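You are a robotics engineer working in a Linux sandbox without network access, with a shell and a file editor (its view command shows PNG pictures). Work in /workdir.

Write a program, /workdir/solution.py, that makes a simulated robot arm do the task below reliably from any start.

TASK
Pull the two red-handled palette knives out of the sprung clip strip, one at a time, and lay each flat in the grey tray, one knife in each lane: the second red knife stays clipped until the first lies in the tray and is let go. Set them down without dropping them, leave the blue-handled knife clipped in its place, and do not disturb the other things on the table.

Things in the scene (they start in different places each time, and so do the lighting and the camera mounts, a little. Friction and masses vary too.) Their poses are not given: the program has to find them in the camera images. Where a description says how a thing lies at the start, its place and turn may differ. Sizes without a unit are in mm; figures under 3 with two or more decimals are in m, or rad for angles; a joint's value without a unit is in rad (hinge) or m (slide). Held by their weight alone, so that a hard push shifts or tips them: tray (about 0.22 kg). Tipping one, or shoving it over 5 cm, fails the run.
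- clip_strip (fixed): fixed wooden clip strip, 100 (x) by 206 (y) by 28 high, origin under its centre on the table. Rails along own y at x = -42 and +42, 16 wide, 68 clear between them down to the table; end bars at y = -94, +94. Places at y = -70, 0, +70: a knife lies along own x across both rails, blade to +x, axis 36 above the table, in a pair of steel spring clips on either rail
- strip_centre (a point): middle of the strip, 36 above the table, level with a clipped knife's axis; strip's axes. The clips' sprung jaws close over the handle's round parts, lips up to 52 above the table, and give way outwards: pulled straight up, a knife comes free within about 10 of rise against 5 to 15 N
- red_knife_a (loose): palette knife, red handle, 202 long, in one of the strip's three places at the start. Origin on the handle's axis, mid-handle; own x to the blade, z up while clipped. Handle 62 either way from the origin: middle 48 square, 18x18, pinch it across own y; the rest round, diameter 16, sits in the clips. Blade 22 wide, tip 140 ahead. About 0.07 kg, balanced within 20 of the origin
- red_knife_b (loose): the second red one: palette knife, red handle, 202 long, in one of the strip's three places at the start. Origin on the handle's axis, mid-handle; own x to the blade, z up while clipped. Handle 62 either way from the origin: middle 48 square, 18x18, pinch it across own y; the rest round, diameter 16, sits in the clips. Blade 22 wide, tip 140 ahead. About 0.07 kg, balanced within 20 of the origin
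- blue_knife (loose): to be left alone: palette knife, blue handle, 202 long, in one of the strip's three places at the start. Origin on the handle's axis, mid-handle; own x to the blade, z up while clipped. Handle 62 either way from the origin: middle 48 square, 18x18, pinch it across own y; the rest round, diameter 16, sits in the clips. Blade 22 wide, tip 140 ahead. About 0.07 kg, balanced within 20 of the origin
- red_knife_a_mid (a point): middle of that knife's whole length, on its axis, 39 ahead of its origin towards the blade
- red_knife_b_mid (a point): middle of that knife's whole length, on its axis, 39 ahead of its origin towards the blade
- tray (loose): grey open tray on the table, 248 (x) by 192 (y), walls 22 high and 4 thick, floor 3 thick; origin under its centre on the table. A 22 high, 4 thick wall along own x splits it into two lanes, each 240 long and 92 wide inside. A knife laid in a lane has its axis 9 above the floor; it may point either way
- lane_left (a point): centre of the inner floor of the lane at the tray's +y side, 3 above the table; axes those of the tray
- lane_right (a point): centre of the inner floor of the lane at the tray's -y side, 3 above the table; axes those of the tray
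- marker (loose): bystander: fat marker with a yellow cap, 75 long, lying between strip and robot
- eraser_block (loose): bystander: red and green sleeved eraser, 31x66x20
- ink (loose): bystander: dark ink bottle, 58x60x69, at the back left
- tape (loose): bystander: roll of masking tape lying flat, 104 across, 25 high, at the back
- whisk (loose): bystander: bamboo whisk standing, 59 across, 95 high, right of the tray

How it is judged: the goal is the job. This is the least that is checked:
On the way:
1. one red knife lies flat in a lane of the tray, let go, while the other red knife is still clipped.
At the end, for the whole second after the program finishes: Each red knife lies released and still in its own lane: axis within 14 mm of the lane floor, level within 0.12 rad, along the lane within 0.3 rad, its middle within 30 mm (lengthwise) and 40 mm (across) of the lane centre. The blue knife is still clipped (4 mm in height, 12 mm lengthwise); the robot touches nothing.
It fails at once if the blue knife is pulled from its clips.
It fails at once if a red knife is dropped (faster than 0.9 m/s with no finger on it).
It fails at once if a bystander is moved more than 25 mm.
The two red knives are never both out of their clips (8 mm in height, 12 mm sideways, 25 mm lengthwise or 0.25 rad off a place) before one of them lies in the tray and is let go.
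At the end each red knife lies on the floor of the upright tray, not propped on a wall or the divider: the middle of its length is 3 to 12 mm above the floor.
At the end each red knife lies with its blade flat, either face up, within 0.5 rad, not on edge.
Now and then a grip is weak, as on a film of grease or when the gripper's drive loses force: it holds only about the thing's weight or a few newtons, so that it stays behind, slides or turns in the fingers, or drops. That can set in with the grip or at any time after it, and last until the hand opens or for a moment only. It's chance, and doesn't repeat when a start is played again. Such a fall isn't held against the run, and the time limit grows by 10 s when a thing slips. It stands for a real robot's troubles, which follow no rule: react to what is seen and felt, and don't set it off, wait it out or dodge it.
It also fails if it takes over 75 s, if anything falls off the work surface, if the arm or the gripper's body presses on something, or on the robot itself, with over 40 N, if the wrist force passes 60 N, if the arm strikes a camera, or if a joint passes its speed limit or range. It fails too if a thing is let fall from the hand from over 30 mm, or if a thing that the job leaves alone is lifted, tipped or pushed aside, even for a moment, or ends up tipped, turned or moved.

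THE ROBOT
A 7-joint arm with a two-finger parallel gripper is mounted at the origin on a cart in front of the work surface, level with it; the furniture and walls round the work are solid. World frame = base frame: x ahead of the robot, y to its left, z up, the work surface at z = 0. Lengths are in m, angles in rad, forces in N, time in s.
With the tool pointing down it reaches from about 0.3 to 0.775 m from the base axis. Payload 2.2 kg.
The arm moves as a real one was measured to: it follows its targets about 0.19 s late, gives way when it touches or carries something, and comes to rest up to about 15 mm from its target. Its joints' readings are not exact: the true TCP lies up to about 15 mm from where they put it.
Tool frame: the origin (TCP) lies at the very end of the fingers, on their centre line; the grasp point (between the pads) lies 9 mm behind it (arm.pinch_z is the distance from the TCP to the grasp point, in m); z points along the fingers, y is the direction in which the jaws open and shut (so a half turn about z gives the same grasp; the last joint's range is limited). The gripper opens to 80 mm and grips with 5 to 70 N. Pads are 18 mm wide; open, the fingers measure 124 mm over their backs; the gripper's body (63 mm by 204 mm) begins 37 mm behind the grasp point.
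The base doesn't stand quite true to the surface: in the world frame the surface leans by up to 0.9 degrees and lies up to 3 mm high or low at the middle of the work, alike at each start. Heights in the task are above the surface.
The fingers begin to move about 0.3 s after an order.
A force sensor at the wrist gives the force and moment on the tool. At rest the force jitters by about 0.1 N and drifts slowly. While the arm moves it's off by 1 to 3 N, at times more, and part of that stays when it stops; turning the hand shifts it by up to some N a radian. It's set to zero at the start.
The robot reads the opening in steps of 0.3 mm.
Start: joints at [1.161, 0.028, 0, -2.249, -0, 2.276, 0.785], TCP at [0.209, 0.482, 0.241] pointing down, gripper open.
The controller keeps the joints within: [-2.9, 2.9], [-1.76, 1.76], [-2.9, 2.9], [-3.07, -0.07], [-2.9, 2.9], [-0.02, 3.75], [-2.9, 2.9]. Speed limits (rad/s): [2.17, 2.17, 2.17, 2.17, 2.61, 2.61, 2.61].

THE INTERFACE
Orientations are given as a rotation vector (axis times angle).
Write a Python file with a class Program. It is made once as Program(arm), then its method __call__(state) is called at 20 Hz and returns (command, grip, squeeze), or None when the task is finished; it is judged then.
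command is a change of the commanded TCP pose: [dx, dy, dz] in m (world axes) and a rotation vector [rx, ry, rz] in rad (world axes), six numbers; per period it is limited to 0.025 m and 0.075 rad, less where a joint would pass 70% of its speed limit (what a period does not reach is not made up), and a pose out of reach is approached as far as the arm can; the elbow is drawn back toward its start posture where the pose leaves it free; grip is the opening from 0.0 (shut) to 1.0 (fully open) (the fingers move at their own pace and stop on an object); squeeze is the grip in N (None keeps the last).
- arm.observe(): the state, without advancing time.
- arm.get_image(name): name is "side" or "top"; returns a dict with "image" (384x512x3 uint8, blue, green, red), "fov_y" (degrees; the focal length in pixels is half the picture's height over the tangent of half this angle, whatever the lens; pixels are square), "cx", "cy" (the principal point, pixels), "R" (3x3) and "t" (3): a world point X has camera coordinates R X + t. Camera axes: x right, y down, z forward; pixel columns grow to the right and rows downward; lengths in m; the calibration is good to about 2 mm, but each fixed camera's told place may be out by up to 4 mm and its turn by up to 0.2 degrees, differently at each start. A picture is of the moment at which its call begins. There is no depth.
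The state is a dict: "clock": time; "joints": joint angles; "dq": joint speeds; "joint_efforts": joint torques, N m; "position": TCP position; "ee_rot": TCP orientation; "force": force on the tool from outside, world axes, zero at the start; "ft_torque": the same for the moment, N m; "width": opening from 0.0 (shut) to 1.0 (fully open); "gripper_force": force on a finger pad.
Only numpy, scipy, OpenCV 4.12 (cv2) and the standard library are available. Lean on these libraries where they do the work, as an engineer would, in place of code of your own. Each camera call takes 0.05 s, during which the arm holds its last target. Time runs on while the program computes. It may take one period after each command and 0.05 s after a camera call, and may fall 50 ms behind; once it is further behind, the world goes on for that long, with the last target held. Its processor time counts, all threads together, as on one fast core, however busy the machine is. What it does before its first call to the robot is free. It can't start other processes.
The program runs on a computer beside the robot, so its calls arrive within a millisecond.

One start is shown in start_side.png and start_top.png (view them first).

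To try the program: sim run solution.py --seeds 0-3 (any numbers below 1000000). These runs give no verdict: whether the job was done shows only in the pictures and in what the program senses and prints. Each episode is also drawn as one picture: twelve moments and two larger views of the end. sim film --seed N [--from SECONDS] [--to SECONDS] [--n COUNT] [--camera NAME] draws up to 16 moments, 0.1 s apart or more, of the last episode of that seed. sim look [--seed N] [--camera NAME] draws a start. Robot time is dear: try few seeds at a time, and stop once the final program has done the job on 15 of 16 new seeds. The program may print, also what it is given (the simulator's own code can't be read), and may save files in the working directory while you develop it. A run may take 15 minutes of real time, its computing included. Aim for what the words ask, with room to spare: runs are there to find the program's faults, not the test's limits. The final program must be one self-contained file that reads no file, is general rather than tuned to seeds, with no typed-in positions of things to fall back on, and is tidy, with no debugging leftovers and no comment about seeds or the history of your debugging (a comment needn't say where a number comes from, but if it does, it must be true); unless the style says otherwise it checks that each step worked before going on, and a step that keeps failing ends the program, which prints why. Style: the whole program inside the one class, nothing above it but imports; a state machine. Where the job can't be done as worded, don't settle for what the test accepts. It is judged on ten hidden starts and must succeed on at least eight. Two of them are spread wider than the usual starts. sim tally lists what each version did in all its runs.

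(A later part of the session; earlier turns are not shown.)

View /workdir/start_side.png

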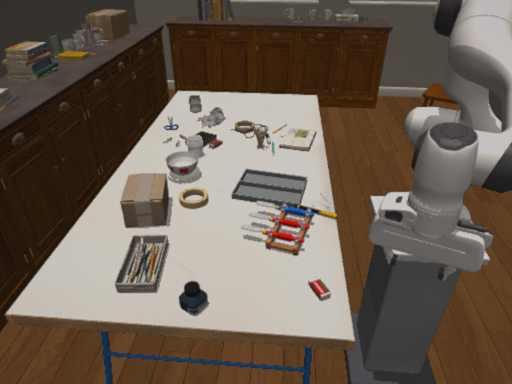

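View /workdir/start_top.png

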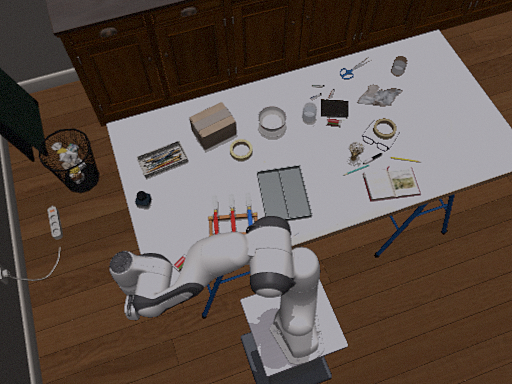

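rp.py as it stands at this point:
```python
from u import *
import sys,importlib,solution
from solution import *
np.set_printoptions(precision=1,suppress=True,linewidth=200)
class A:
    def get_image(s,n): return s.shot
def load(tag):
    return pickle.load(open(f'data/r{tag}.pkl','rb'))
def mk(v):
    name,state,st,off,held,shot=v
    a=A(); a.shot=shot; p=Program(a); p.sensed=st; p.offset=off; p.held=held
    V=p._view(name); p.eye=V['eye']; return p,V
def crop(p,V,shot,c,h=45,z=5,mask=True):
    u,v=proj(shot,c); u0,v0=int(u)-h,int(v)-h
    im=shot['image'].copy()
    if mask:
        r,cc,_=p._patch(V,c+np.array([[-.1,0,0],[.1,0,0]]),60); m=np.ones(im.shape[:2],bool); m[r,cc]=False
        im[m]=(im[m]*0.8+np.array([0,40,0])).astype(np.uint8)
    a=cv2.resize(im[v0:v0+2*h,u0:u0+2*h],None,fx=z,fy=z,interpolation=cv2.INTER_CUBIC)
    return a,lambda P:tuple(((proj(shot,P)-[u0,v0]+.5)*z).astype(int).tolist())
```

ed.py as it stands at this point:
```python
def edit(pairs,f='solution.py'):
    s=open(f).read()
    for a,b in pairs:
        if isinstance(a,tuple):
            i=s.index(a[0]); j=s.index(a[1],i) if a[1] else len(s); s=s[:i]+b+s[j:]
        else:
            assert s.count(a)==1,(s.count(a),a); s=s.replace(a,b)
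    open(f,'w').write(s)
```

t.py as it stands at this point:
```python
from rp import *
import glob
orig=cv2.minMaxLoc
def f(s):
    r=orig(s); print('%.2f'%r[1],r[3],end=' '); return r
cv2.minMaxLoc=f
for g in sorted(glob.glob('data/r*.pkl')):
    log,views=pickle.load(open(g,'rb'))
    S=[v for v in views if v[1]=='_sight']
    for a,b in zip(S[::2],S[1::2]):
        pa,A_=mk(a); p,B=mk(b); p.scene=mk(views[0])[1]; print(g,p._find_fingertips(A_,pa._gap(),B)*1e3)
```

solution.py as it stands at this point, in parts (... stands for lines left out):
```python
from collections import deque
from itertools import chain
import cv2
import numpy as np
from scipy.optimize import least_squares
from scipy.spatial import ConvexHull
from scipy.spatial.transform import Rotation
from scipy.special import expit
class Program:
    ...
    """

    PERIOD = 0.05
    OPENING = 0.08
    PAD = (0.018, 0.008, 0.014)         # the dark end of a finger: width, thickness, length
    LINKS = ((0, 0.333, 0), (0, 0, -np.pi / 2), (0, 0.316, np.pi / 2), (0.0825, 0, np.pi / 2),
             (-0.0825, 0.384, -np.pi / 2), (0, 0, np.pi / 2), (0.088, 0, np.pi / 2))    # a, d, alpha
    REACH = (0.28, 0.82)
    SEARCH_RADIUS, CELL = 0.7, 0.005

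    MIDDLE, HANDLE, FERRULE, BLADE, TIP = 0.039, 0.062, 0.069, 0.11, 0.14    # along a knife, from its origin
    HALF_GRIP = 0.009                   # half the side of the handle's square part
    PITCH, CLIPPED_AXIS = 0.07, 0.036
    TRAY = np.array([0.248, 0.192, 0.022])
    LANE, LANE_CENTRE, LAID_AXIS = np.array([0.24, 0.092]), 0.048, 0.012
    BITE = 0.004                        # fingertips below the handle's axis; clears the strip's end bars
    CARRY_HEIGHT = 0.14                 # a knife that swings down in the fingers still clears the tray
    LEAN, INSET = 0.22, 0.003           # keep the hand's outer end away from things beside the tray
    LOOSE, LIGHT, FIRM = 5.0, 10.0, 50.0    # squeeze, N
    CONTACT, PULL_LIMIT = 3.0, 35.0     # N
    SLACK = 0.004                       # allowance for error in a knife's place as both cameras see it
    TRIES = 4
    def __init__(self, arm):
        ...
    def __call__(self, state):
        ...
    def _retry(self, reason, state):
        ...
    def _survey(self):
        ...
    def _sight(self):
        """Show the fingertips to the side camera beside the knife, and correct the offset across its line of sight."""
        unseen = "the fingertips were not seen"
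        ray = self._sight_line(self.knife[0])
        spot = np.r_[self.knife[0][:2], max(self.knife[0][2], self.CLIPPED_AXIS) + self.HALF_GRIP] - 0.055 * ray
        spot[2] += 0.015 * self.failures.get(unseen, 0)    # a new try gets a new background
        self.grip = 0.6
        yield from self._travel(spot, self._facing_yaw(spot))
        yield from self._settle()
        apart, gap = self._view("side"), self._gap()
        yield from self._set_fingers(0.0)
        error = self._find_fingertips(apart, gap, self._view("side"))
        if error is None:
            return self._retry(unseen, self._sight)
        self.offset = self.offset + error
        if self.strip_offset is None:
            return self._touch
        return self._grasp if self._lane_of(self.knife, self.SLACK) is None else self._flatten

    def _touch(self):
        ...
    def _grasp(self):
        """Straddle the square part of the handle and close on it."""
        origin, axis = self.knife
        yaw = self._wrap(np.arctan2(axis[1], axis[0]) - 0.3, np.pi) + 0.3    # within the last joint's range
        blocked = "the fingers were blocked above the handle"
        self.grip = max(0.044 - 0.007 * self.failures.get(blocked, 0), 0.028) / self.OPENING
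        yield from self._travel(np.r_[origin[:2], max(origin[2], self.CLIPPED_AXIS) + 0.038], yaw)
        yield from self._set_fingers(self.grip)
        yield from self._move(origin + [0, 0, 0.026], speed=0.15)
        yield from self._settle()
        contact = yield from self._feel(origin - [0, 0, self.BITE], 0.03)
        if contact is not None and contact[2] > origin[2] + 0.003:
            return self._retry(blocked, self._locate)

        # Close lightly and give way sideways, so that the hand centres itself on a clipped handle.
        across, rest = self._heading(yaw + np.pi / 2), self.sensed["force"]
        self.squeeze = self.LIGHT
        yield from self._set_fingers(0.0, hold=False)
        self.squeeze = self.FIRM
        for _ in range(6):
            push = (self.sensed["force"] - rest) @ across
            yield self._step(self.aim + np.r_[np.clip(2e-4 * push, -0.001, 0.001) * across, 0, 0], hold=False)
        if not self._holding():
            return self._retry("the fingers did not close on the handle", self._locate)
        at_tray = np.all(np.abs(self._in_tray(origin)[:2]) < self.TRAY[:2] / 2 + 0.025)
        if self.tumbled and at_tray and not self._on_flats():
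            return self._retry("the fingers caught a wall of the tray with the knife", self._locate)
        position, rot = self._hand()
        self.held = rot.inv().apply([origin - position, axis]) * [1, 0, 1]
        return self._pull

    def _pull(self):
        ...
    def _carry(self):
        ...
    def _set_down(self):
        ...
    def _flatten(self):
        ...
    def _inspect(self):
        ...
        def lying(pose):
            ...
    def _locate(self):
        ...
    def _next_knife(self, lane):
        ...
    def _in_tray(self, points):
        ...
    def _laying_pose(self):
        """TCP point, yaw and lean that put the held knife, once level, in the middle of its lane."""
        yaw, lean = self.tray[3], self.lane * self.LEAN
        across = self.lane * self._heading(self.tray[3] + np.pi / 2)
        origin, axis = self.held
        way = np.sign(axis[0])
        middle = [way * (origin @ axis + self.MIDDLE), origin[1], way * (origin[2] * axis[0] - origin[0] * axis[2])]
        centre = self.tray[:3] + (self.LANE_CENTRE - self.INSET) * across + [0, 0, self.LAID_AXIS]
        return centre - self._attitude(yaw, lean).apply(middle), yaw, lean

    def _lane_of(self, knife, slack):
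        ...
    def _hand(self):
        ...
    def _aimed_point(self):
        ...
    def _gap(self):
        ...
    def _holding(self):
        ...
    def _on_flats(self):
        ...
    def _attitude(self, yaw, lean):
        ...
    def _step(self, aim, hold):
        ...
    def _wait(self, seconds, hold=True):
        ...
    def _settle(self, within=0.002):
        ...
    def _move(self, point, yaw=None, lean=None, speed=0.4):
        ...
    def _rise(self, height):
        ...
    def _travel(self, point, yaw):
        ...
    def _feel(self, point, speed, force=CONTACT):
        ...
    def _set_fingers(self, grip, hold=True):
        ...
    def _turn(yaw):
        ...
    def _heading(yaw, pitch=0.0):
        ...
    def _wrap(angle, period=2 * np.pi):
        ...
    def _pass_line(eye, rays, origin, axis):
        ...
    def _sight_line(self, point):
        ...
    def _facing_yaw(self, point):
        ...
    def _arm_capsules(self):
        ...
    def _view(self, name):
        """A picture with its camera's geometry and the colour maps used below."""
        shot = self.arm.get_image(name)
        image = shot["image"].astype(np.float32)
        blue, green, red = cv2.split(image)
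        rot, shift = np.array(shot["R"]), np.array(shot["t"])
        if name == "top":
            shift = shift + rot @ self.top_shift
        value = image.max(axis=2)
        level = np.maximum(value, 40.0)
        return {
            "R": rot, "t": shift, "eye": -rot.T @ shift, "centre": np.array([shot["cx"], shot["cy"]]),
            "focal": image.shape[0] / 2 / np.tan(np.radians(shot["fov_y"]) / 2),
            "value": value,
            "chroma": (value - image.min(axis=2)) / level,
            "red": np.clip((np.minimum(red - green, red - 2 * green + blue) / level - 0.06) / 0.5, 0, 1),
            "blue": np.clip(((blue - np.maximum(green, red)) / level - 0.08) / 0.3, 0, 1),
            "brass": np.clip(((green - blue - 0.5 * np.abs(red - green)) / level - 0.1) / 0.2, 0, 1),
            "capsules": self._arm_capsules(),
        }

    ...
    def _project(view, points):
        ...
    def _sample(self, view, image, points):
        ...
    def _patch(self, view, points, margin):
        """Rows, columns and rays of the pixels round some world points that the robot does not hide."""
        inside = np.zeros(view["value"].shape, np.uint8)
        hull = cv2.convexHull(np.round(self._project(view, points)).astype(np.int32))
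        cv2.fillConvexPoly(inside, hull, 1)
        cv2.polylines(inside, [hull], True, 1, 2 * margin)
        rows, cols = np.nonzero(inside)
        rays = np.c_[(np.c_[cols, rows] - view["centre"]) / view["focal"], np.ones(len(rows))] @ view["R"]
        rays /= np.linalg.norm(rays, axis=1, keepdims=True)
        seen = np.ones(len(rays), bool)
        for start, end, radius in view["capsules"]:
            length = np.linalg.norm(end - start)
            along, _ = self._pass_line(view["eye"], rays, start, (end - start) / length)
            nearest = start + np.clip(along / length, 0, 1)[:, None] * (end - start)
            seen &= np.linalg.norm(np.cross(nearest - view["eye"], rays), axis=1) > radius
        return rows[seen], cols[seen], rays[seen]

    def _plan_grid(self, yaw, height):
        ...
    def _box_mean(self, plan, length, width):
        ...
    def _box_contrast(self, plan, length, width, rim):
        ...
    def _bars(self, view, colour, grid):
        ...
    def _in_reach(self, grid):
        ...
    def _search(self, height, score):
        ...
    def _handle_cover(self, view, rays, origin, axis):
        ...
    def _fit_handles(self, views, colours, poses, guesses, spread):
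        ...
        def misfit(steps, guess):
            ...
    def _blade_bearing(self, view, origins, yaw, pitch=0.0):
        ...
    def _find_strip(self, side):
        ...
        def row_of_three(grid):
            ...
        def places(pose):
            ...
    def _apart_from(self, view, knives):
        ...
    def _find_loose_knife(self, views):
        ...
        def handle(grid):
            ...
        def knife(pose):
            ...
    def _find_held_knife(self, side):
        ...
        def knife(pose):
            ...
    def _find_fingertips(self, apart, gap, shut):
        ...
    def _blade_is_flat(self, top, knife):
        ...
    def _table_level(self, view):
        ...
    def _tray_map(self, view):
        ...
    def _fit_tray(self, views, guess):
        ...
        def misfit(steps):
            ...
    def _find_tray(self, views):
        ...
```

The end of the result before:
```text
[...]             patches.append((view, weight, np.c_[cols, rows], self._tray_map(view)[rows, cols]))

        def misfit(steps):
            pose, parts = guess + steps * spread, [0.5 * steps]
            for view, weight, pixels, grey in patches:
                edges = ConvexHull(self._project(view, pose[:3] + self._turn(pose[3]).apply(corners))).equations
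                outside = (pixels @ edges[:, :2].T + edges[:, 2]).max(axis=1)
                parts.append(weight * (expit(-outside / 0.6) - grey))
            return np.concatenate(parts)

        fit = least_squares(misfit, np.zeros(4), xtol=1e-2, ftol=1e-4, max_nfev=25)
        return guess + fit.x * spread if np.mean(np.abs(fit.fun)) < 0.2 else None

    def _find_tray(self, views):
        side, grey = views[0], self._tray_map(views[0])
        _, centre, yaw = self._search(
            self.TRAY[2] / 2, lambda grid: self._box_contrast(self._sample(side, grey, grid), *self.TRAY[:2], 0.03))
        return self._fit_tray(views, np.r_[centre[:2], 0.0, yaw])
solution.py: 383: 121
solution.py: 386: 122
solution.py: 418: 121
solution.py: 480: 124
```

```bash
cd /workdir; cat > t.py <<'E'
from rp import *
import glob
of=Program._fit_handles; M=[]
def f(s,*a):
    r=of(s,*a); M.append(r); return r
Program._fit_handles=f
for g in sorted(glob.glob('data/r*.pkl')):
    log,views=pickle.load(open(g,'rb')); M.clear()
    p,V=mk(views[0]); p._find_strip(V)
    for v in [v for v in views if v[1]=='_carry'][:2]:
        p,V=mk(v); p.scene=V; p._find_held_knife(V)
    print(g[5:10],*['%s %.2f'%(m[0]*1e3,m[1]) for m in M])
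E
python3 t.py > a.txt; python3 - <<'E'
from ed import edit
edit([
(("        level = np.maximum(value, 40.0)",'            "capsules"'),'''        least = image.min(axis=2)
        haze = 0.8 * np.minimum(cv2.erode(least, np.ones((15, 15), np.uint8)), 100)
        level = np.maximum(value - haze, 40.0)
        return {
            "R": rot, "t": shift, "eye": -rot.T @ shift, "centre": np.array([shot["cx"], shot["cy"]]),
            "focal": image.shape[0] / 2 / np.tan(np.radians(shot["fov_y"]) / 2),
            "value": value,
            "chroma": (value - least) / np.maximum(value, 40.0),
            "red": np.clip((np.minimum(red - green, red - 2 * green + blue) / level - 0.08) / 0.52, 0, 1),
            "blue": np.clip(((blue - np.maximum(green, red)) / level - 0.1) / 0.3, 0, 1),
            "brass": np.clip(((green - blue - 0.5 * np.abs(red - green)) / level - 0.13) / 0.22, 0, 1),
'''),
("        yield from self._settle()\n        apart,","        yield from self._set_fingers(self.grip)\n        yield from self._settle()\n        apart,"),
("origin[2] * axis[0] - origin[0] * axis[2])]","origin[2] * axis[0] - origin[0] * axis[2])]"),
])
E
python3 t.py > b.txt; paste -d'\n' a.txt b.txt; sed -n '255,490p' solution.py
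```

```text
r4370 [ 569.4   93.6 -114.4] 0.85 [ 3.4 -3.8 38.1] 0.99
r4370 [ 569.5   93.7 -114.6] 0.84 [ 3.4 -3.7 38.3] 0.98
r4575 [470.6 128.1   2.8] 0.85 [ 0.3 -1.4 60.5] 0.90 [ 2.6 -0.1 21.5] 0.80
r4575 [470.7 128.1   3.3] 0.85 [ 0.5 -1.4 59.8] 0.88 [ 2.8 -0.1 21. ] 0.78
r4767 [424.  154.  -84.4] 0.79 [   9.7    5.2 -135.1] 0.85 [ 2.3 -2.3  7.6] 0.88
r4767 [424.  154.3 -84.1] 0.85 [   9.8    5.  -136.9] 0.93 [ 2.3 -2.6  6.6] 0.95
r4944 [632.3 123.8  11.6] 0.84 [ 4.5 -0.1  6.2] 0.92 [2.9 1.2 2.5] 0.84
r4944 [632.3 123.8  11.9] 0.85 [ 4.7 -0.2  6. ] 0.93 [3.1 1.2 3.3] 0.84
r5031 [ 438.8  249.2 -295.1] 0.86 [ 5.2 -5.1  5.5] 0.87 [ 2.6 -4.4 15.8] 0.84
r5031 [ 438.9  249.2 -294.9] 0.86 [ 5.4 -5.1  6. ] 0.86 [ 2.8 -4.4 15.3] 0.83
r5051 [ 458.1  104.7 -166.5] 0.77 [ 6.6 -2.   6.7] 0.61 [ 2.5 -2.1 14.5] 0.60
r5051 [ 458.2  105.1 -165.7] 0.87 [ 6.6 -2.8 12.8] 0.88 [ 2.6 -2.6 17.4] 0.80
r5060 [ 438.8  249.2 -295.1] 0.86 [ 2.5 -4.  -1.5] 0.85 [ 2.8 -2.8 12. ] 0.84
r5060 [ 438.9  249.2 -294.9] 0.86 [ 2.7 -4.  -0.7] 0.85 [ 3.1 -2.8 11.6] 0.84
r5324 [469.4 237.  -81.9] 0.87 [ 2.7 -6.3 47.3] 0.93 [ 3.6 -1.5 24.9] 0.91
r5324 [469.5 237.  -82. ] 0.87 [ 2.8 -6.3 47.2] 0.92 [ 3.7 -1.5 24.3] 0.89
r5379 [ 517.   103.4 -236.3] 0.86 [   9.    -1.7 -632. ] 0.90 [ 2.8 -1.8  8.9] 0.97
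r5379 [ 517.   103.4 -236.3] 0.85 [   9.    -1.7 -632.7] 0.89 [ 2.9 -1.8  8.9] 0.96
r5511 [463.2 219.5 127.3] 0.83 [  1.8  -8.4 656.8] 0.76 [ 7.5 -3.3 11.7] 0.81
r5511 [463.3 219.5 127.9] 0.84 [  2.1  -8.4 649.4] 0.74 [ 7.6 -3.3 10.5] 0.79
r5556 [ 504.5  269.3 -247.6] 0.87 [ 6.8 -6.  30.5] 0.86 [ 5.  -5.2 32.5] 0.89
r5556 [ 504.5  269.3 -247.7] 0.88 [ 6.9 -6.1 30.2] 0.85 [ 5.1 -5.2 33.2] 0.90
r5726 [501.4 162.5 173.9] 0.67 [ 8.8 -2.5 22.7] 0.71 [ 3.9 -0.9 22.3] 0.73
r5726 [501.4 162.9 173.3] 0.84 [ 8.8 -3.1 28.4] 0.88 [ 3.9 -1.2 24.1] 0.86
r5980 [ 453.3  268.  -283.7] 0.87 [ 4.  -3.3 16.6] 0.90 [ 7.  -3.4 22.9] 0.87
r5980 [ 453.4  268.  -283.6] 0.87 [ 4.1 -3.3 16. ] 0.89 [ 7.1 -3.3 22.1] 0.85
r5982 [ 598.7   69.8 -221.3] 0.48 [ 8.1 -1.3 -1.4] 0.62 [-1.2 -2.4  3.7] 0.54
r5982 [ 598.4   70.5 -216.4] 0.81 [ 8.4 -2.   3.5] 0.88 [-0.9 -3.1  5.1] 0.84
r6052 [ 623.1   76.7 -257.1] 0.78 [10.1 -2.   2.9] 0.76 [ 2.4 -0.5 22. ] 0.77
r6052 [ 623.    77.2 -255. ] 0.88 [10.4 -2.4  5.4] 0.87 [ 2.5 -0.8 22.8] 0.86
r6094 [444.2 297.  271.8] 0.86 [ 8.  -2.7 52.3] 0.92 [ 7.4 -2.4 31.5] 0.90
r6094 [444.2 297.  271.9] 0.86 [ 8.2 -2.7 51.4] 0.92 [ 7.6 -2.4 32.8] 0.89
r6095 [444.2 297.  271.8] 0.86 [ 2.9 -5.2 43.6] 0.93 [ 7.4 -2.4 32.2] 0.91
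r6095 [444.2 297.  271.9] 0.86 [ 3.1 -5.2 42.6] 0.92 [ 7.5 -2.4 33.2] 0.89
r6216 [469.7 150.   45.9] 0.83 [10.3 -2.4 21.9] 0.88 [ 4.6 -1.7 19.8] 0.78
r6216 [469.8 150.1  45.8] 0.84 [10.4 -2.4 21. ] 0.87 [ 4.8 -1.7 18.9] 0.77
r6436 [582.8 116.8 172.6] 0.70 [11.  -3.  -1.7] 0.67 [ 4.7 -2.7 13.1] 0.68
r6436 [582.8 117.3 172.1] 0.84 [11.4 -4.   7.5] 0.84 [ 4.9 -3.3 16.4] 0.83
r6469 [ 435.9  312.4 -129.3] 0.85 [ 7.9 -4.6 15.2] 0.84 [ 6.3 -3.4 17.1] 0.79
r6469 [ 435.9  312.4 -129.1] 0.85 [ 8.  -4.6 15.4] 0.83 [ 6.4 -3.3 16.8] 0.77
r6632 [449.9 198.1  96.1] 0.74 [ 7.7 -4.   4.1] 0.59
r6632 [450.  198.6  96.1] 0.87 [ 8.  -4.9 12.5] 0.82
r6640 [449.9 198.1  96.1] 0.74 [ 2.9 -1.1 23.5] 0.59 [ 7.8 -5.6  7.6] 0.67
r6640 [450.  198.6  96.1] 0.87 [ 3.  -1.7 27.7] 0.81 [ 7.9 -6.3 12.3] 0.85
        origin, axis = self.knife
        yield from self._move(np.r_[self._aimed_point()[:2], self.CARRY_HEIGHT + 0.02], lean=0.0)
        yield from self._wait(0.2, hold=False)

        def lying(pose):
            return [(np.r_[pose[:2], self.tray[2] + self.LAID_AXIS], self._heading(pose[2]))]

        pose, match = self._fit_handles([self._view("side")], ["red"], lying,
                                        [*origin[:2], np.arctan2(axis[1], axis[0])], [0.01, 0.01, 0.1])
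        self.knife = lying(pose)[0]
        lane = self._lane_of(self.knife, slack=-0.002)
        if match < 0.4 or lane is None:
            return self._retry("the knife was not seen to lie well inside a lane", self._locate)
        return self._next_knife(lane)

    def _locate(self):
        """Open the hand, move the arm out of both cameras' way, and find the knife wherever it lies."""
        if self.grip == 0.0 and self._gap() > 0.003:
            yield from self._set_fingers((self._gap() + 0.012) / self.OPENING, hold=False)
        yield from self._rise(self.CARRY_HEIGHT)
        self.offset = self.strip_offset
        yield from self._move(self.home[:3], self.home[3], 0.0)
        yield from self._wait(0.2, hold=False)
        views = [self._view("side"), self._view("top")]
        knife, tray = self._find_loose_knife(views), self._fit_tray(views, self.tray)
        if knife is None:
            return self._retry("the knife was not found on the table", self._locate)
        self.knife = knife
        self.tray = self.tray if tray is None else tray
        lane = self._lane_of(knife, self.SLACK)
        if lane is not None:
            return self._next_knife(lane) if self._blade_is_flat(views[1], knife) else self._sight
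        clipped = self.place[0] + (knife[0] - self.place[0]) @ self.place[1] * self.place[1]
        if np.linalg.norm(knife[0] - clipped) < 0.005 and knife[1] @ self.place[1] > np.cos(0.08):
            self.knife = clipped, self.place[1]
            self.in_doubt = True
            return self._grasp
        self.tumbled = self.in_doubt = True
        return self._sight

    def _next_knife(self, lane):
        """Book the present knife as laid; the state that starts on the next one, or None when both are done."""
        self.laid[lane] = self.knife
        if not self.waiting:
            print(f"{self.sensed['clock']:.1f} s: both red knives lie in the tray.")
            return None
        self.failures.clear()
        self.tumbled = False
        self.knife = self.place = self.waiting.pop(0)
        self.offset = self.strip_offset
        return self._grasp

    # ------------------------------------------------------------------ the tray

    def _in_tray(self, points):
        """World points in the tray's own frame."""
        return self._turn(-self.tray[3]).apply(points - self.tray[:3])

    def _laying_pose(self):
        """TCP point, yaw and lean that put the held knife, once level, in the middle of its lane."""
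        yaw, lean = self.tray[3], self.lane * self.LEAN
        across = self.lane * self._heading(self.tray[3] + np.pi / 2)
        origin, axis = self.held
        way = np.sign(axis[0])
        middle = [way * (origin @ axis + self.MIDDLE), origin[1], way * (origin[2] * axis[0] - origin[0] * axis[2])]
        centre = self.tray[:3] + (self.LANE_CENTRE - self.INSET) * across + [0, 0, self.LAID_AXIS]
        return centre - self._attitude(yaw, lean).apply(middle), yaw, lean

    def _lane_of(self, knife, slack):
        """The free lane on whose floor the knife lies from end to end, or None. Its ends may be `slack` too far out."""
        origin, axis = knife
        ends = self._in_tray(origin + np.outer([-self.HANDLE, self.TIP], axis))
        lane = np.sign(ends[:, 1].mean())
        inside = np.abs(ends[:, :2] - [0, lane * self.LANE_CENTRE]) < self.LANE / 2 - [0.0, self.HALF_GRIP] + slack
        flat = abs(self._in_tray(origin)[2] - self.LAID_AXIS) < 0.007 and abs(axis[2]) < 0.05
        straight = abs(ends[0, 1] - ends[1, 1]) < 0.25 * (self.HANDLE + self.TIP)
        return lane if inside.all() and flat and straight and lane not in self.laid else None

    # ------------------------------------------------------------------ motion

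    def _hand(self):
        return self.sensed["position"] + self.offset, Rotation.from_rotvec(self.sensed["ee_rot"])

    def _aimed_point(self):
        return self.aim[:3] + self.offset

    def _gap(self):
        return self.sensed["width"] * self.OPENING

    def _holding(self):
        return 0.01 < self._gap() < 0.027

    def _on_flats(self):
        """Whether the fingers are no further apart than the handle's flats."""
        return self._gap() < 2 * self.HALF_GRIP + 0.002

    def _attitude(self, yaw, lean):
        """The tool pointing down with its x axis on a bearing, leant about that axis."""
        return Rotation.from_euler("ZX", [yaw, np.pi + lean])

    def _step(self, aim, hold):
        """The command that shifts the aim; with `hold` it also works off the arm's steady error."""
        shift = aim[:3] - self.aim[:3]
        turn = (self._attitude(*aim[3:]) * self._attitude(*self.aim[3:]).inv()).as_rotvec()
        if hold and self.trail:
            due = self.trail[0]
            shift = shift + 0.13 * np.clip(due[:3] - self.sensed["position"], -0.01, 0.01)
            turn = turn + 0.1 * np.clip((self._attitude(*due[3:]) * self._hand()[1].inv()).as_rotvec(), -0.04, 0.04)
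        self.aim = aim
        self.trail.append(aim)
        return np.r_[shift, turn]

    def _wait(self, seconds, hold=True):
        for _ in range(round(seconds / self.PERIOD)):
            yield self._step(self.aim, hold)

    def _settle(self, within=0.002):
        """Wait, up to a limit, until the arm has come to rest on its aim."""
        yield from self._wait(0.2, hold=False)
        for _ in range(20):
            before = self.sensed["position"]
            yield self._step(self.aim, hold=True)
            now = self.sensed["position"]
            if np.linalg.norm(self.aim[:3] - now) < within and np.linalg.norm(now - before) < 0.25 * within:
                return

    def _move(self, point, yaw=None, lean=None, speed=0.4):
        """A smooth straight move; `speed` is its peak speed."""
        start = self.aim
        change = np.r_[point - self.offset, start[3] if yaw is None else yaw, start[4] if lean is None else lean] - start
        distance, angle = np.linalg.norm(change[:3]), np.linalg.norm(change[3:])
        wrist = abs(change[3] - np.arctan2(point[1], point[0]) + np.arctan2(start[1], start[0]))
        seconds = np.pi / 2 * max(distance / speed, angle / 1.2, wrist / 1.4, np.sqrt(distance / 0.6), np.sqrt(angle / 3))
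        count = int(np.ceil(seconds / self.PERIOD))
        for index in range(1, count + 1):
            yield self._step(start + change * (1 - np.cos(np.pi * index / count)) / 2, hold=False)

    def _rise(self, height):
        point = self._aimed_point()
        yield from self._move(np.r_[point[:2], max(height, point[2])], speed=0.2)

    def _travel(self, point, yaw):
        """Go to an upright pose; a long way is gone well above the things on the table."""
        if np.linalg.norm((point - self._aimed_point())[:2]) > 0.07:
            yield from self._rise(max(point[2], self.CARRY_HEIGHT))
            yield from self._move(np.r_[point[:2], max(point[2], 0.11)], yaw, 0.0)
        else:
            yield from self._rise(point[2])
        yield from self._move(point, yaw, 0.0)

    def _feel(self, point, speed, force=CONTACT):
        """Creep down towards a point. On contact, take the load off and return where the TCP was; else None."""
        start, goal = self.aim, np.r_[point - self.offset, self.aim[3:]]
        count = int(np.ceil(np.linalg.norm(goal - start) / speed / self.PERIOD))
        forces = deque([self.sensed["force"][2]], maxlen=24)
        height = self.sensed["position"][2]
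        for index in range(1, count + 2 * self.trail.maxlen):
            fall, height = height - self.sensed["position"][2], self.sensed["position"][2]
            push = self.sensed["force"][2] - min(forces)
            forces.append(self.sensed["force"][2])
            if push > force:
                contact = self._hand()[0]
                yield self._step(np.r_[self.aim[:2], height + 0.004, self.aim[3:]], hold=False)
                return contact
            if height - fall * self.trail.maxlen < goal[2] + 0.0005:    # the arm's lag will carry it the rest of the way
                break
            yield self._step(start + (goal - start) * min(index / count, 1.0), hold=push < 1.5)
        self.aim = goal
        return None

    def _set_fingers(self, grip, hold=True):
        """Order an opening and wait until the fingers have reached it or stopped on something."""
        self.grip = grip
        widths = deque(maxlen=3)
        for index in range(40):
            widths.append(self.sensed["width"])
            if abs(widths[-1] - grip) < 0.015 or (index > 10 and np.ptp(widths) < 0.005):
                return
            yield self._step(self.aim, hold)

    # ------------------------------------------------------------------ geometry

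    @staticmethod
    def _turn(yaw):
        return Rotation.from_rotvec([0.0, 0.0, yaw])

    @staticmethod
    def _heading(yaw, pitch=0.0):
        """Unit vector with the given bearing and rise."""
        return np.array([np.cos(yaw) * np.cos(pitch), np.sin(yaw) * np.cos(pitch), np.sin(pitch)])

    @staticmethod
    def _wrap(angle, period=2 * np.pi):
        return (angle + period / 2) % period - period / 2

    @staticmethod
    def _pass_line(eye, rays, origin, axis):
        """Where along a line each ray passes it, and at what distance."""
        normal = np.cross(rays, axis)
        size = np.maximum(np.sum(normal ** 2, axis=1), 1e-9)
        along = -np.cross(normal, rays) @ (origin - eye) / size
        return along, np.abs(normal @ (origin - eye)) / np.sqrt(size)

    def _sight_line(self, point):
        """Unit vector from the side camera to a point."""
        ray = point - self.scene["eye"]
        return ray / np.linalg.norm(ray)

    def _facing_yaw(self, point):
        """The yaw at which the side camera sees the two fingers side by side."""
        ray = self._sight_line(point)
        return np.arctan2(-ray[1], -ray[0])

    def _arm_capsules(self):
        """The arm and hand as (end, end, radius) capsules, to tell what they hide from a camera."""
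        frame, joints = np.eye(4), []
        for (a, d, alpha), q in zip(self.LINKS, self.sensed["joints"]):
            link = np.eye(4)
            link[:3, :3] = Rotation.from_euler("XZ", [alpha, q]).as_matrix()
            link[:3, 3] = a, -d * np.sin(alpha), d * np.cos(alpha)
            frame = frame @ link
            joints.append(frame[:3, 3])
        tcp, rot = self._hand()
        path = [np.zeros(3), joints[0], joints[2], joints[3], joints[4], joints[6]]
        capsules = [(p, q, 0.105) for p, q in zip(path, path[1:])]
        capsules.append((joints[6], tcp + rot.apply([0, 0, -0.13]), 0.055))
        for back, half, radius in ((0.01, 0.015, 0.015), (0.035, 0.02, 0.02), (0.066, 0.078, 0.033), (0.095, 0.078, 0.033)):
            capsules.append((*(tcp + rot.apply([[0, -half, -back], [0, half, -back]])), radius))
        return capsules

    # ------------------------------------------------------------------ pictures

    def _view(self, name):
        """A picture with its camera's geometry and the colour maps used below."""
        shot = self.arm.get_image(name)
        image = shot["image"].astype(np.float32)
```

```bash
cd /workdir; python3 - <<'E'
from ed import edit
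edit([
('''        change = np.r_[point - self.offset, start[3] if yaw is None else yaw, start[4] if lean is None else lean] - start
''','''        goal = np.r_[point - self.offset, start[3] if yaw is None else yaw, start[4] if lean is None else lean]
        change = goal - start
'''),
('''        wrist = abs(change[3] - np.arctan2(point[1], point[0]) + np.arctan2(start[1], start[0]))
        seconds = np.pi / 2 * max(distance / speed, angle / 1.2, wrist / 1.4, np.sqrt(distance / 0.6), np.sqrt(angle / 3))
        count = int(np.ceil(seconds / self.PERIOD))
''','''        wrist = abs(change[3] - np.arctan2(goal[1], goal[0]) + np.arctan2(start[1], start[0]))
        seconds = max(distance / speed, angle / 1.2, wrist / 1.4, np.sqrt(distance / 0.6), np.sqrt(angle / 3.0))
        count = int(np.ceil(np.pi / 2 * seconds / self.PERIOD))
'''),
("# the arm's lag will carry it the rest of the way","# the arm's lag carries it the rest"),
('''        for back, half, radius in ((0.01, 0.015, 0.015), (0.035, 0.02, 0.02), (0.066, 0.078, 0.033), (0.095, 0.078, 0.033)):
''','''        for back, half, radius in self.HAND:
'''),
("    REACH = (0.28","    # The hand as capsules along its y axis: distance behind the TCP, half length, radius.\n    HAND = ((0.01, 0.015, 0.015), (0.035, 0.02, 0.02), (0.066, 0.078, 0.033), (0.095, 0.078, 0.033))\n    REACH = (0.28"),
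])
E
awk 'length>120{print FNR": "length}' solution.py; sim run solution.py --seeds 100-107
```

```text
seed 100: ran (38.98 s, 0.68 s of it while the program computed)
  peaks (forces smoothed over 0.04 s; joint_speed as a share of its limit): {'wrist_N': 8.76, 'joint_speed': 0.48}
  printed:
    37.6 s: both red knives lie in the tray.
seed 101: ran (37.95 s, 0.65 s of it while the program computed)
  peaks (forces smoothed over 0.04 s; joint_speed as a share of its limit): {'wrist_N': 8.2, 'joint_speed': 0.47}
  printed:
    36.6 s: both red knives lie in the tray.
seed 102: ran (37.22 s, 0.62 s of it while the program computed)
  peaks (forces smoothed over 0.04 s; joint_speed as a share of its limit): {'wrist_N': 7.84, 'joint_speed': 0.46}
  printed:
    35.9 s: both red knives lie in the tray.
seed 103: ran (36.15 s, 0.6 s of it while the program computed)
  peaks (forces smoothed over 0.04 s; joint_speed as a share of its limit): {'wrist_N': 8.51, 'joint_speed': 0.45}
  printed:
    34.8 s: both red knives lie in the tray.
seed 104: ran (37.48 s, 0.58 s of it while the program computed)
  peaks (forces smoothed over 0.04 s; joint_speed as a share of its limit): {'wrist_N': 8.7, 'joint_speed': 0.47}
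  printed:
    36.1 s: both red knives lie in the tray.
seed 105: ran (39.13 s, 0.62 s of it while the program computed)
  peaks (forces smoothed over 0.04 s; joint_speed as a share of its limit): {'wrist_N': 8.67, 'joint_speed': 0.47}
  printed:
    37.8 s: both red knives lie in the tray.
seed 106: ran (36.83 s, 0.63 s of it while the program computed)
  peaks (forces smoothed over 0.04 s; joint_speed as a share of its limit): {'wrist_N': 8.46, 'joint_speed': 0.45}
  printed:
    35.5 s: both red knives lie in the tray.
seed 107: ran (36.02 s, 0.67 s of it while the program computed)
  peaks (forces smoothed over 0.04 s; joint_speed as a share of its limit): {'wrist_N': 8.39, 'joint_speed': 0.46}
  printed:
    34.7 s: both red knives lie in the tray.
seed 100 drawn, picture: /workdir/pics/film_45_100.png
seed 101 drawn, picture: /workdir/pics/film_45_101.png
seed 102 drawn, picture: /workdir/pics/film_45_102.png
seed 103 drawn, picture: /workdir/pics/film_45_103.png
seed 104 drawn, picture: /workdir/pics/film_45_104.png
seed 105 drawn, picture: /workdir/pics/film_45_105.png
seed 106 drawn, picture: /workdir/pics/film_45_106.png
seed 107 drawn, picture: /workdir/pics/film_45_107.png
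8 run
```

```bash
cd /workdir; sim run solution.py --seeds 108-115 | grep -v drawn; sim tally | tail -2; cat > m.py <<'E'
import cv2,glob,numpy as np
T=[]
for s in range(100,116):
    im=cv2.imread(glob.glob(f'pics/film_*_{s}.png')[0])[675+130:675+380,600+190:600+440]
    im=cv2.resize(im,None,fx=2,fy=2,interpolation=cv2.INTER_CUBIC); cv2.putText(im,str(s),(5,25),0,.9,(0,255,0),2); T.append(im)
cv2.imwrite('v.png',np.vstack([np.hstack(T[i:i+4]) for i in range(0,16,4)]))
E
python3 m.py
```

View /workdir/v.png

```text
seed 108: ran (38.08 s, 0.63 s of it while the program computed)
  peaks (forces smoothed over 0.04 s; joint_speed as a share of its limit): {'wrist_N': 8.36, 'joint_speed': 0.46}
  printed:
    36.7 s: both red knives lie in the tray.
seed 109: ran (37.98 s, 0.62 s of it while the program computed)
  peaks (forces smoothed over 0.04 s; joint_speed as a share of its limit): {'wrist_N': 8.35, 'joint_speed': 0.47}
  printed:
    36.6 s: both red knives lie in the tray.
seed 110: ran (38.43 s, 0.58 s of it while the program computed)
  peaks (forces smoothed over 0.04 s; joint_speed as a share of its limit): {'wrist_N': 8.46, 'joint_speed': 0.47}
  printed:
    37.1 s: both red knives lie in the tray.
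seed 111: ran (37.99 s, 0.59 s of it while the program computed)
  peaks (forces smoothed over 0.04 s; joint_speed as a share of its limit): {'wrist_N': 8.77, 'joint_speed': 0.45}
  printed:
    36.6 s: both red knives lie in the tray.
seed 112: ran (38.29 s, 0.59 s of it while the program computed)
  peaks (forces smoothed over 0.04 s; joint_speed as a share of its limit): {'wrist_N': 9.35, 'joint_speed': 0.46}
  printed:
    36.9 s: both red knives lie in the tray.
seed 113: ran (35.85 s, 0.6 s of it while the program computed)
  peaks (forces smoothed over 0.04 s; joint_speed as a share of its limit): {'wrist_N': 8.03, 'joint_speed': 0.46}
  printed:
    34.5 s: both red knives lie in the tray.
seed 114: ran (38.04 s, 0.64 s of it while the program computed)
  peaks (forces smoothed over 0.04 s; joint_speed as a share of its limit): {'wrist_N': 8.37, 'joint_speed': 0.47}
  printed:
    36.7 s: both red knives lie in the tray.
seed 115: ran (35.92 s, 0.62 s of it while the program computed)
  peaks (forces smoothed over 0.04 s; joint_speed as a share of its limit): {'wrist_N': 8.71, 'joint_speed': 0.45}
  printed:
    34.6 s: both red knives lie in the tray.
8 run
version 17, f_table.py: 1 runs, on seeds 28; peak wrist force 10 N, highest fall 0 mm, largest shift of a thing to be left alone 0 mm
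version 18, solution.py as it stands: 16 runs, on seeds 100-115; peak wrist force 9 N, highest fall 0 mm, largest shift of a thing to be left alone 0 mm
```

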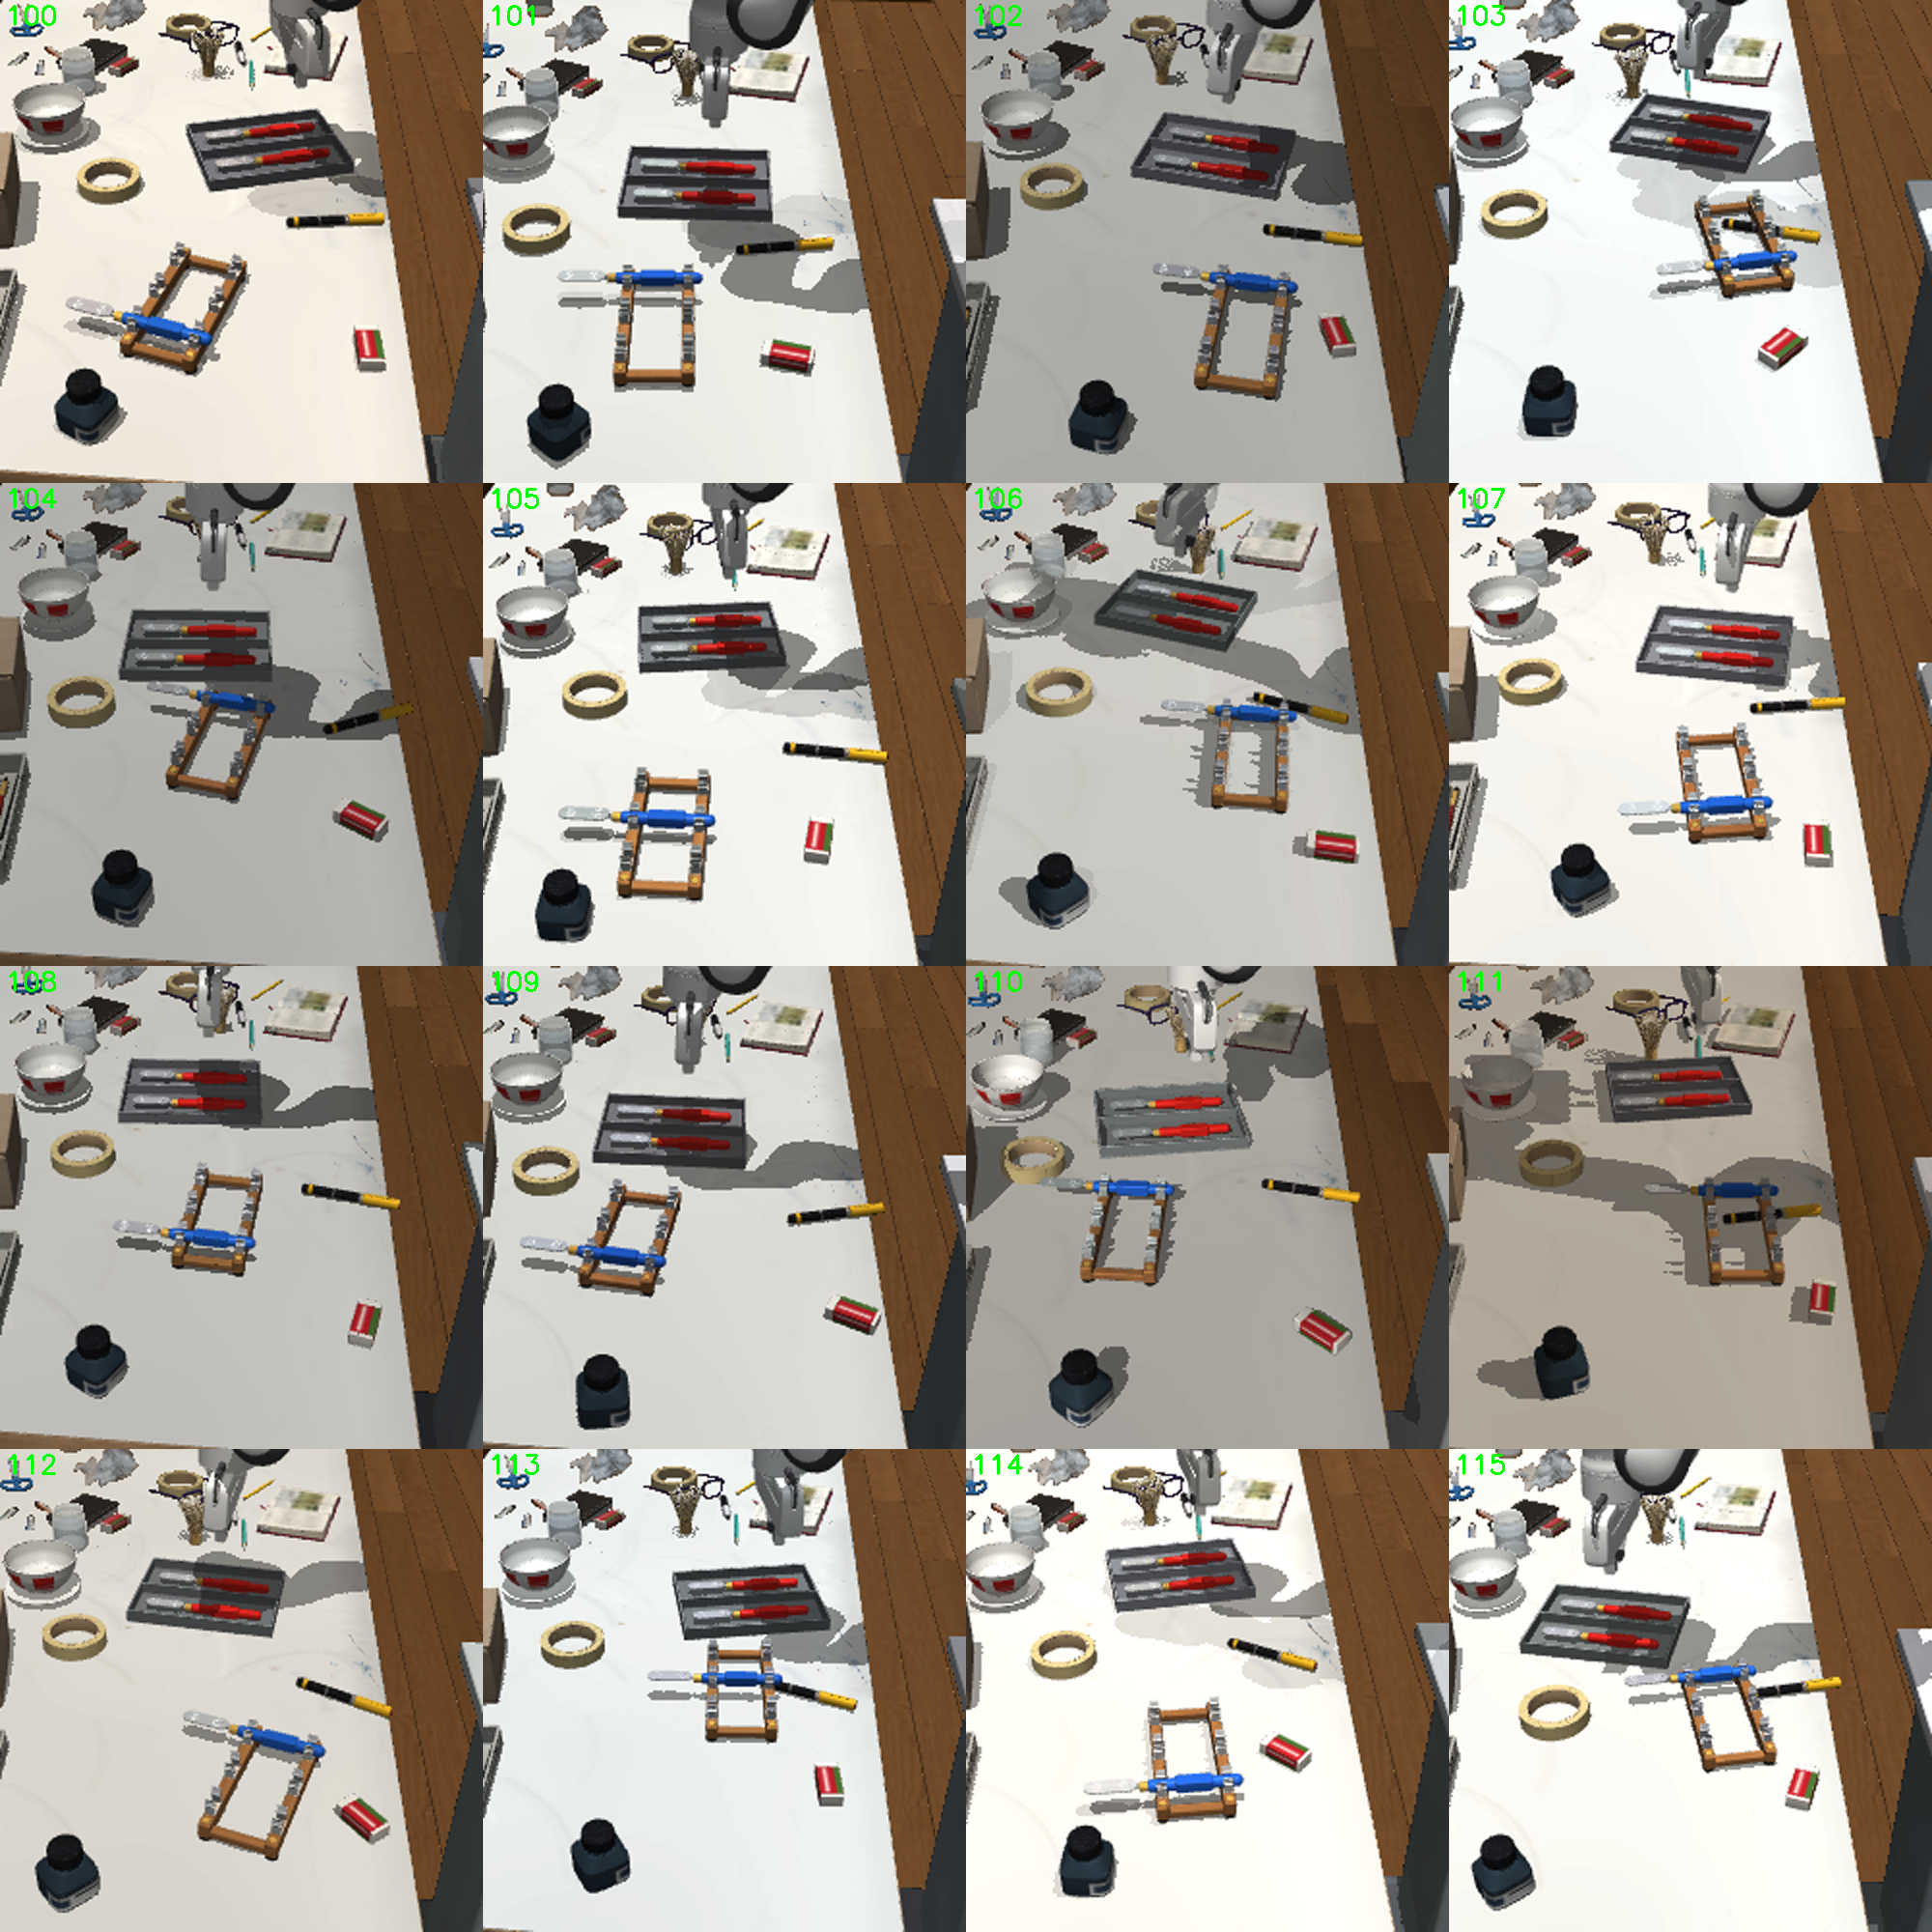

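```bash
cd /workdir; cat > t.py <<'E'
from rp import *
for tag in ('4944','6095','4575','4767','6640','5980','4370'):
    log,views=load(tag); q=[v for v in views if v[1]=='_survey']
    class B:
        def get_image(s,n): return s.d[n]
    b=B(); b.d={v[0]:v[5] for v in q}; p=Program(b); p.sensed=q[0][2]; list(p._survey())
    L=[v for v in views if v[1]=='_locate'][:2]; b.d={v[0]:v[5] for v in L}; p.sensed=L[0][2]
    V=[p._view('side'),p._view('top')]; k=p._find_loose_knife(V)
    print(tag,np.r_[k]*1e3,p._lane_of(k,p.SLACK),p._blade_is_flat(V[1],k))
E
python3 t.py; grep -nE "seed|debug|open\(|pickle" solution.py; wc -l solution.py; rm -f f_*.py dev.py vis0.py head*.py vision_part.py a.txt b.txt o.txt
```

```text
4944 [636.7 124.2  36.  999.8   1.9 -21.6] None False
6095 [519.1 -69.4   7.6 749.1 660.6  49.5] None False
4575 [ 469.6 -257.9   11.7  996.3   74.7   42.4] None True
4767 [427.9 160.3  37.5 933.1 359.5 -12.2] None False
6640 [ 648.9  -68.6    9.6  976.9 -213.8    6.4] 1.0 False
5980 [509.6 -21.    4.  739.  671.2  58.9] None False
4370 [397.7 -82.8   3.8 986.3 151.4  66.2] None False
762 solution.py
```

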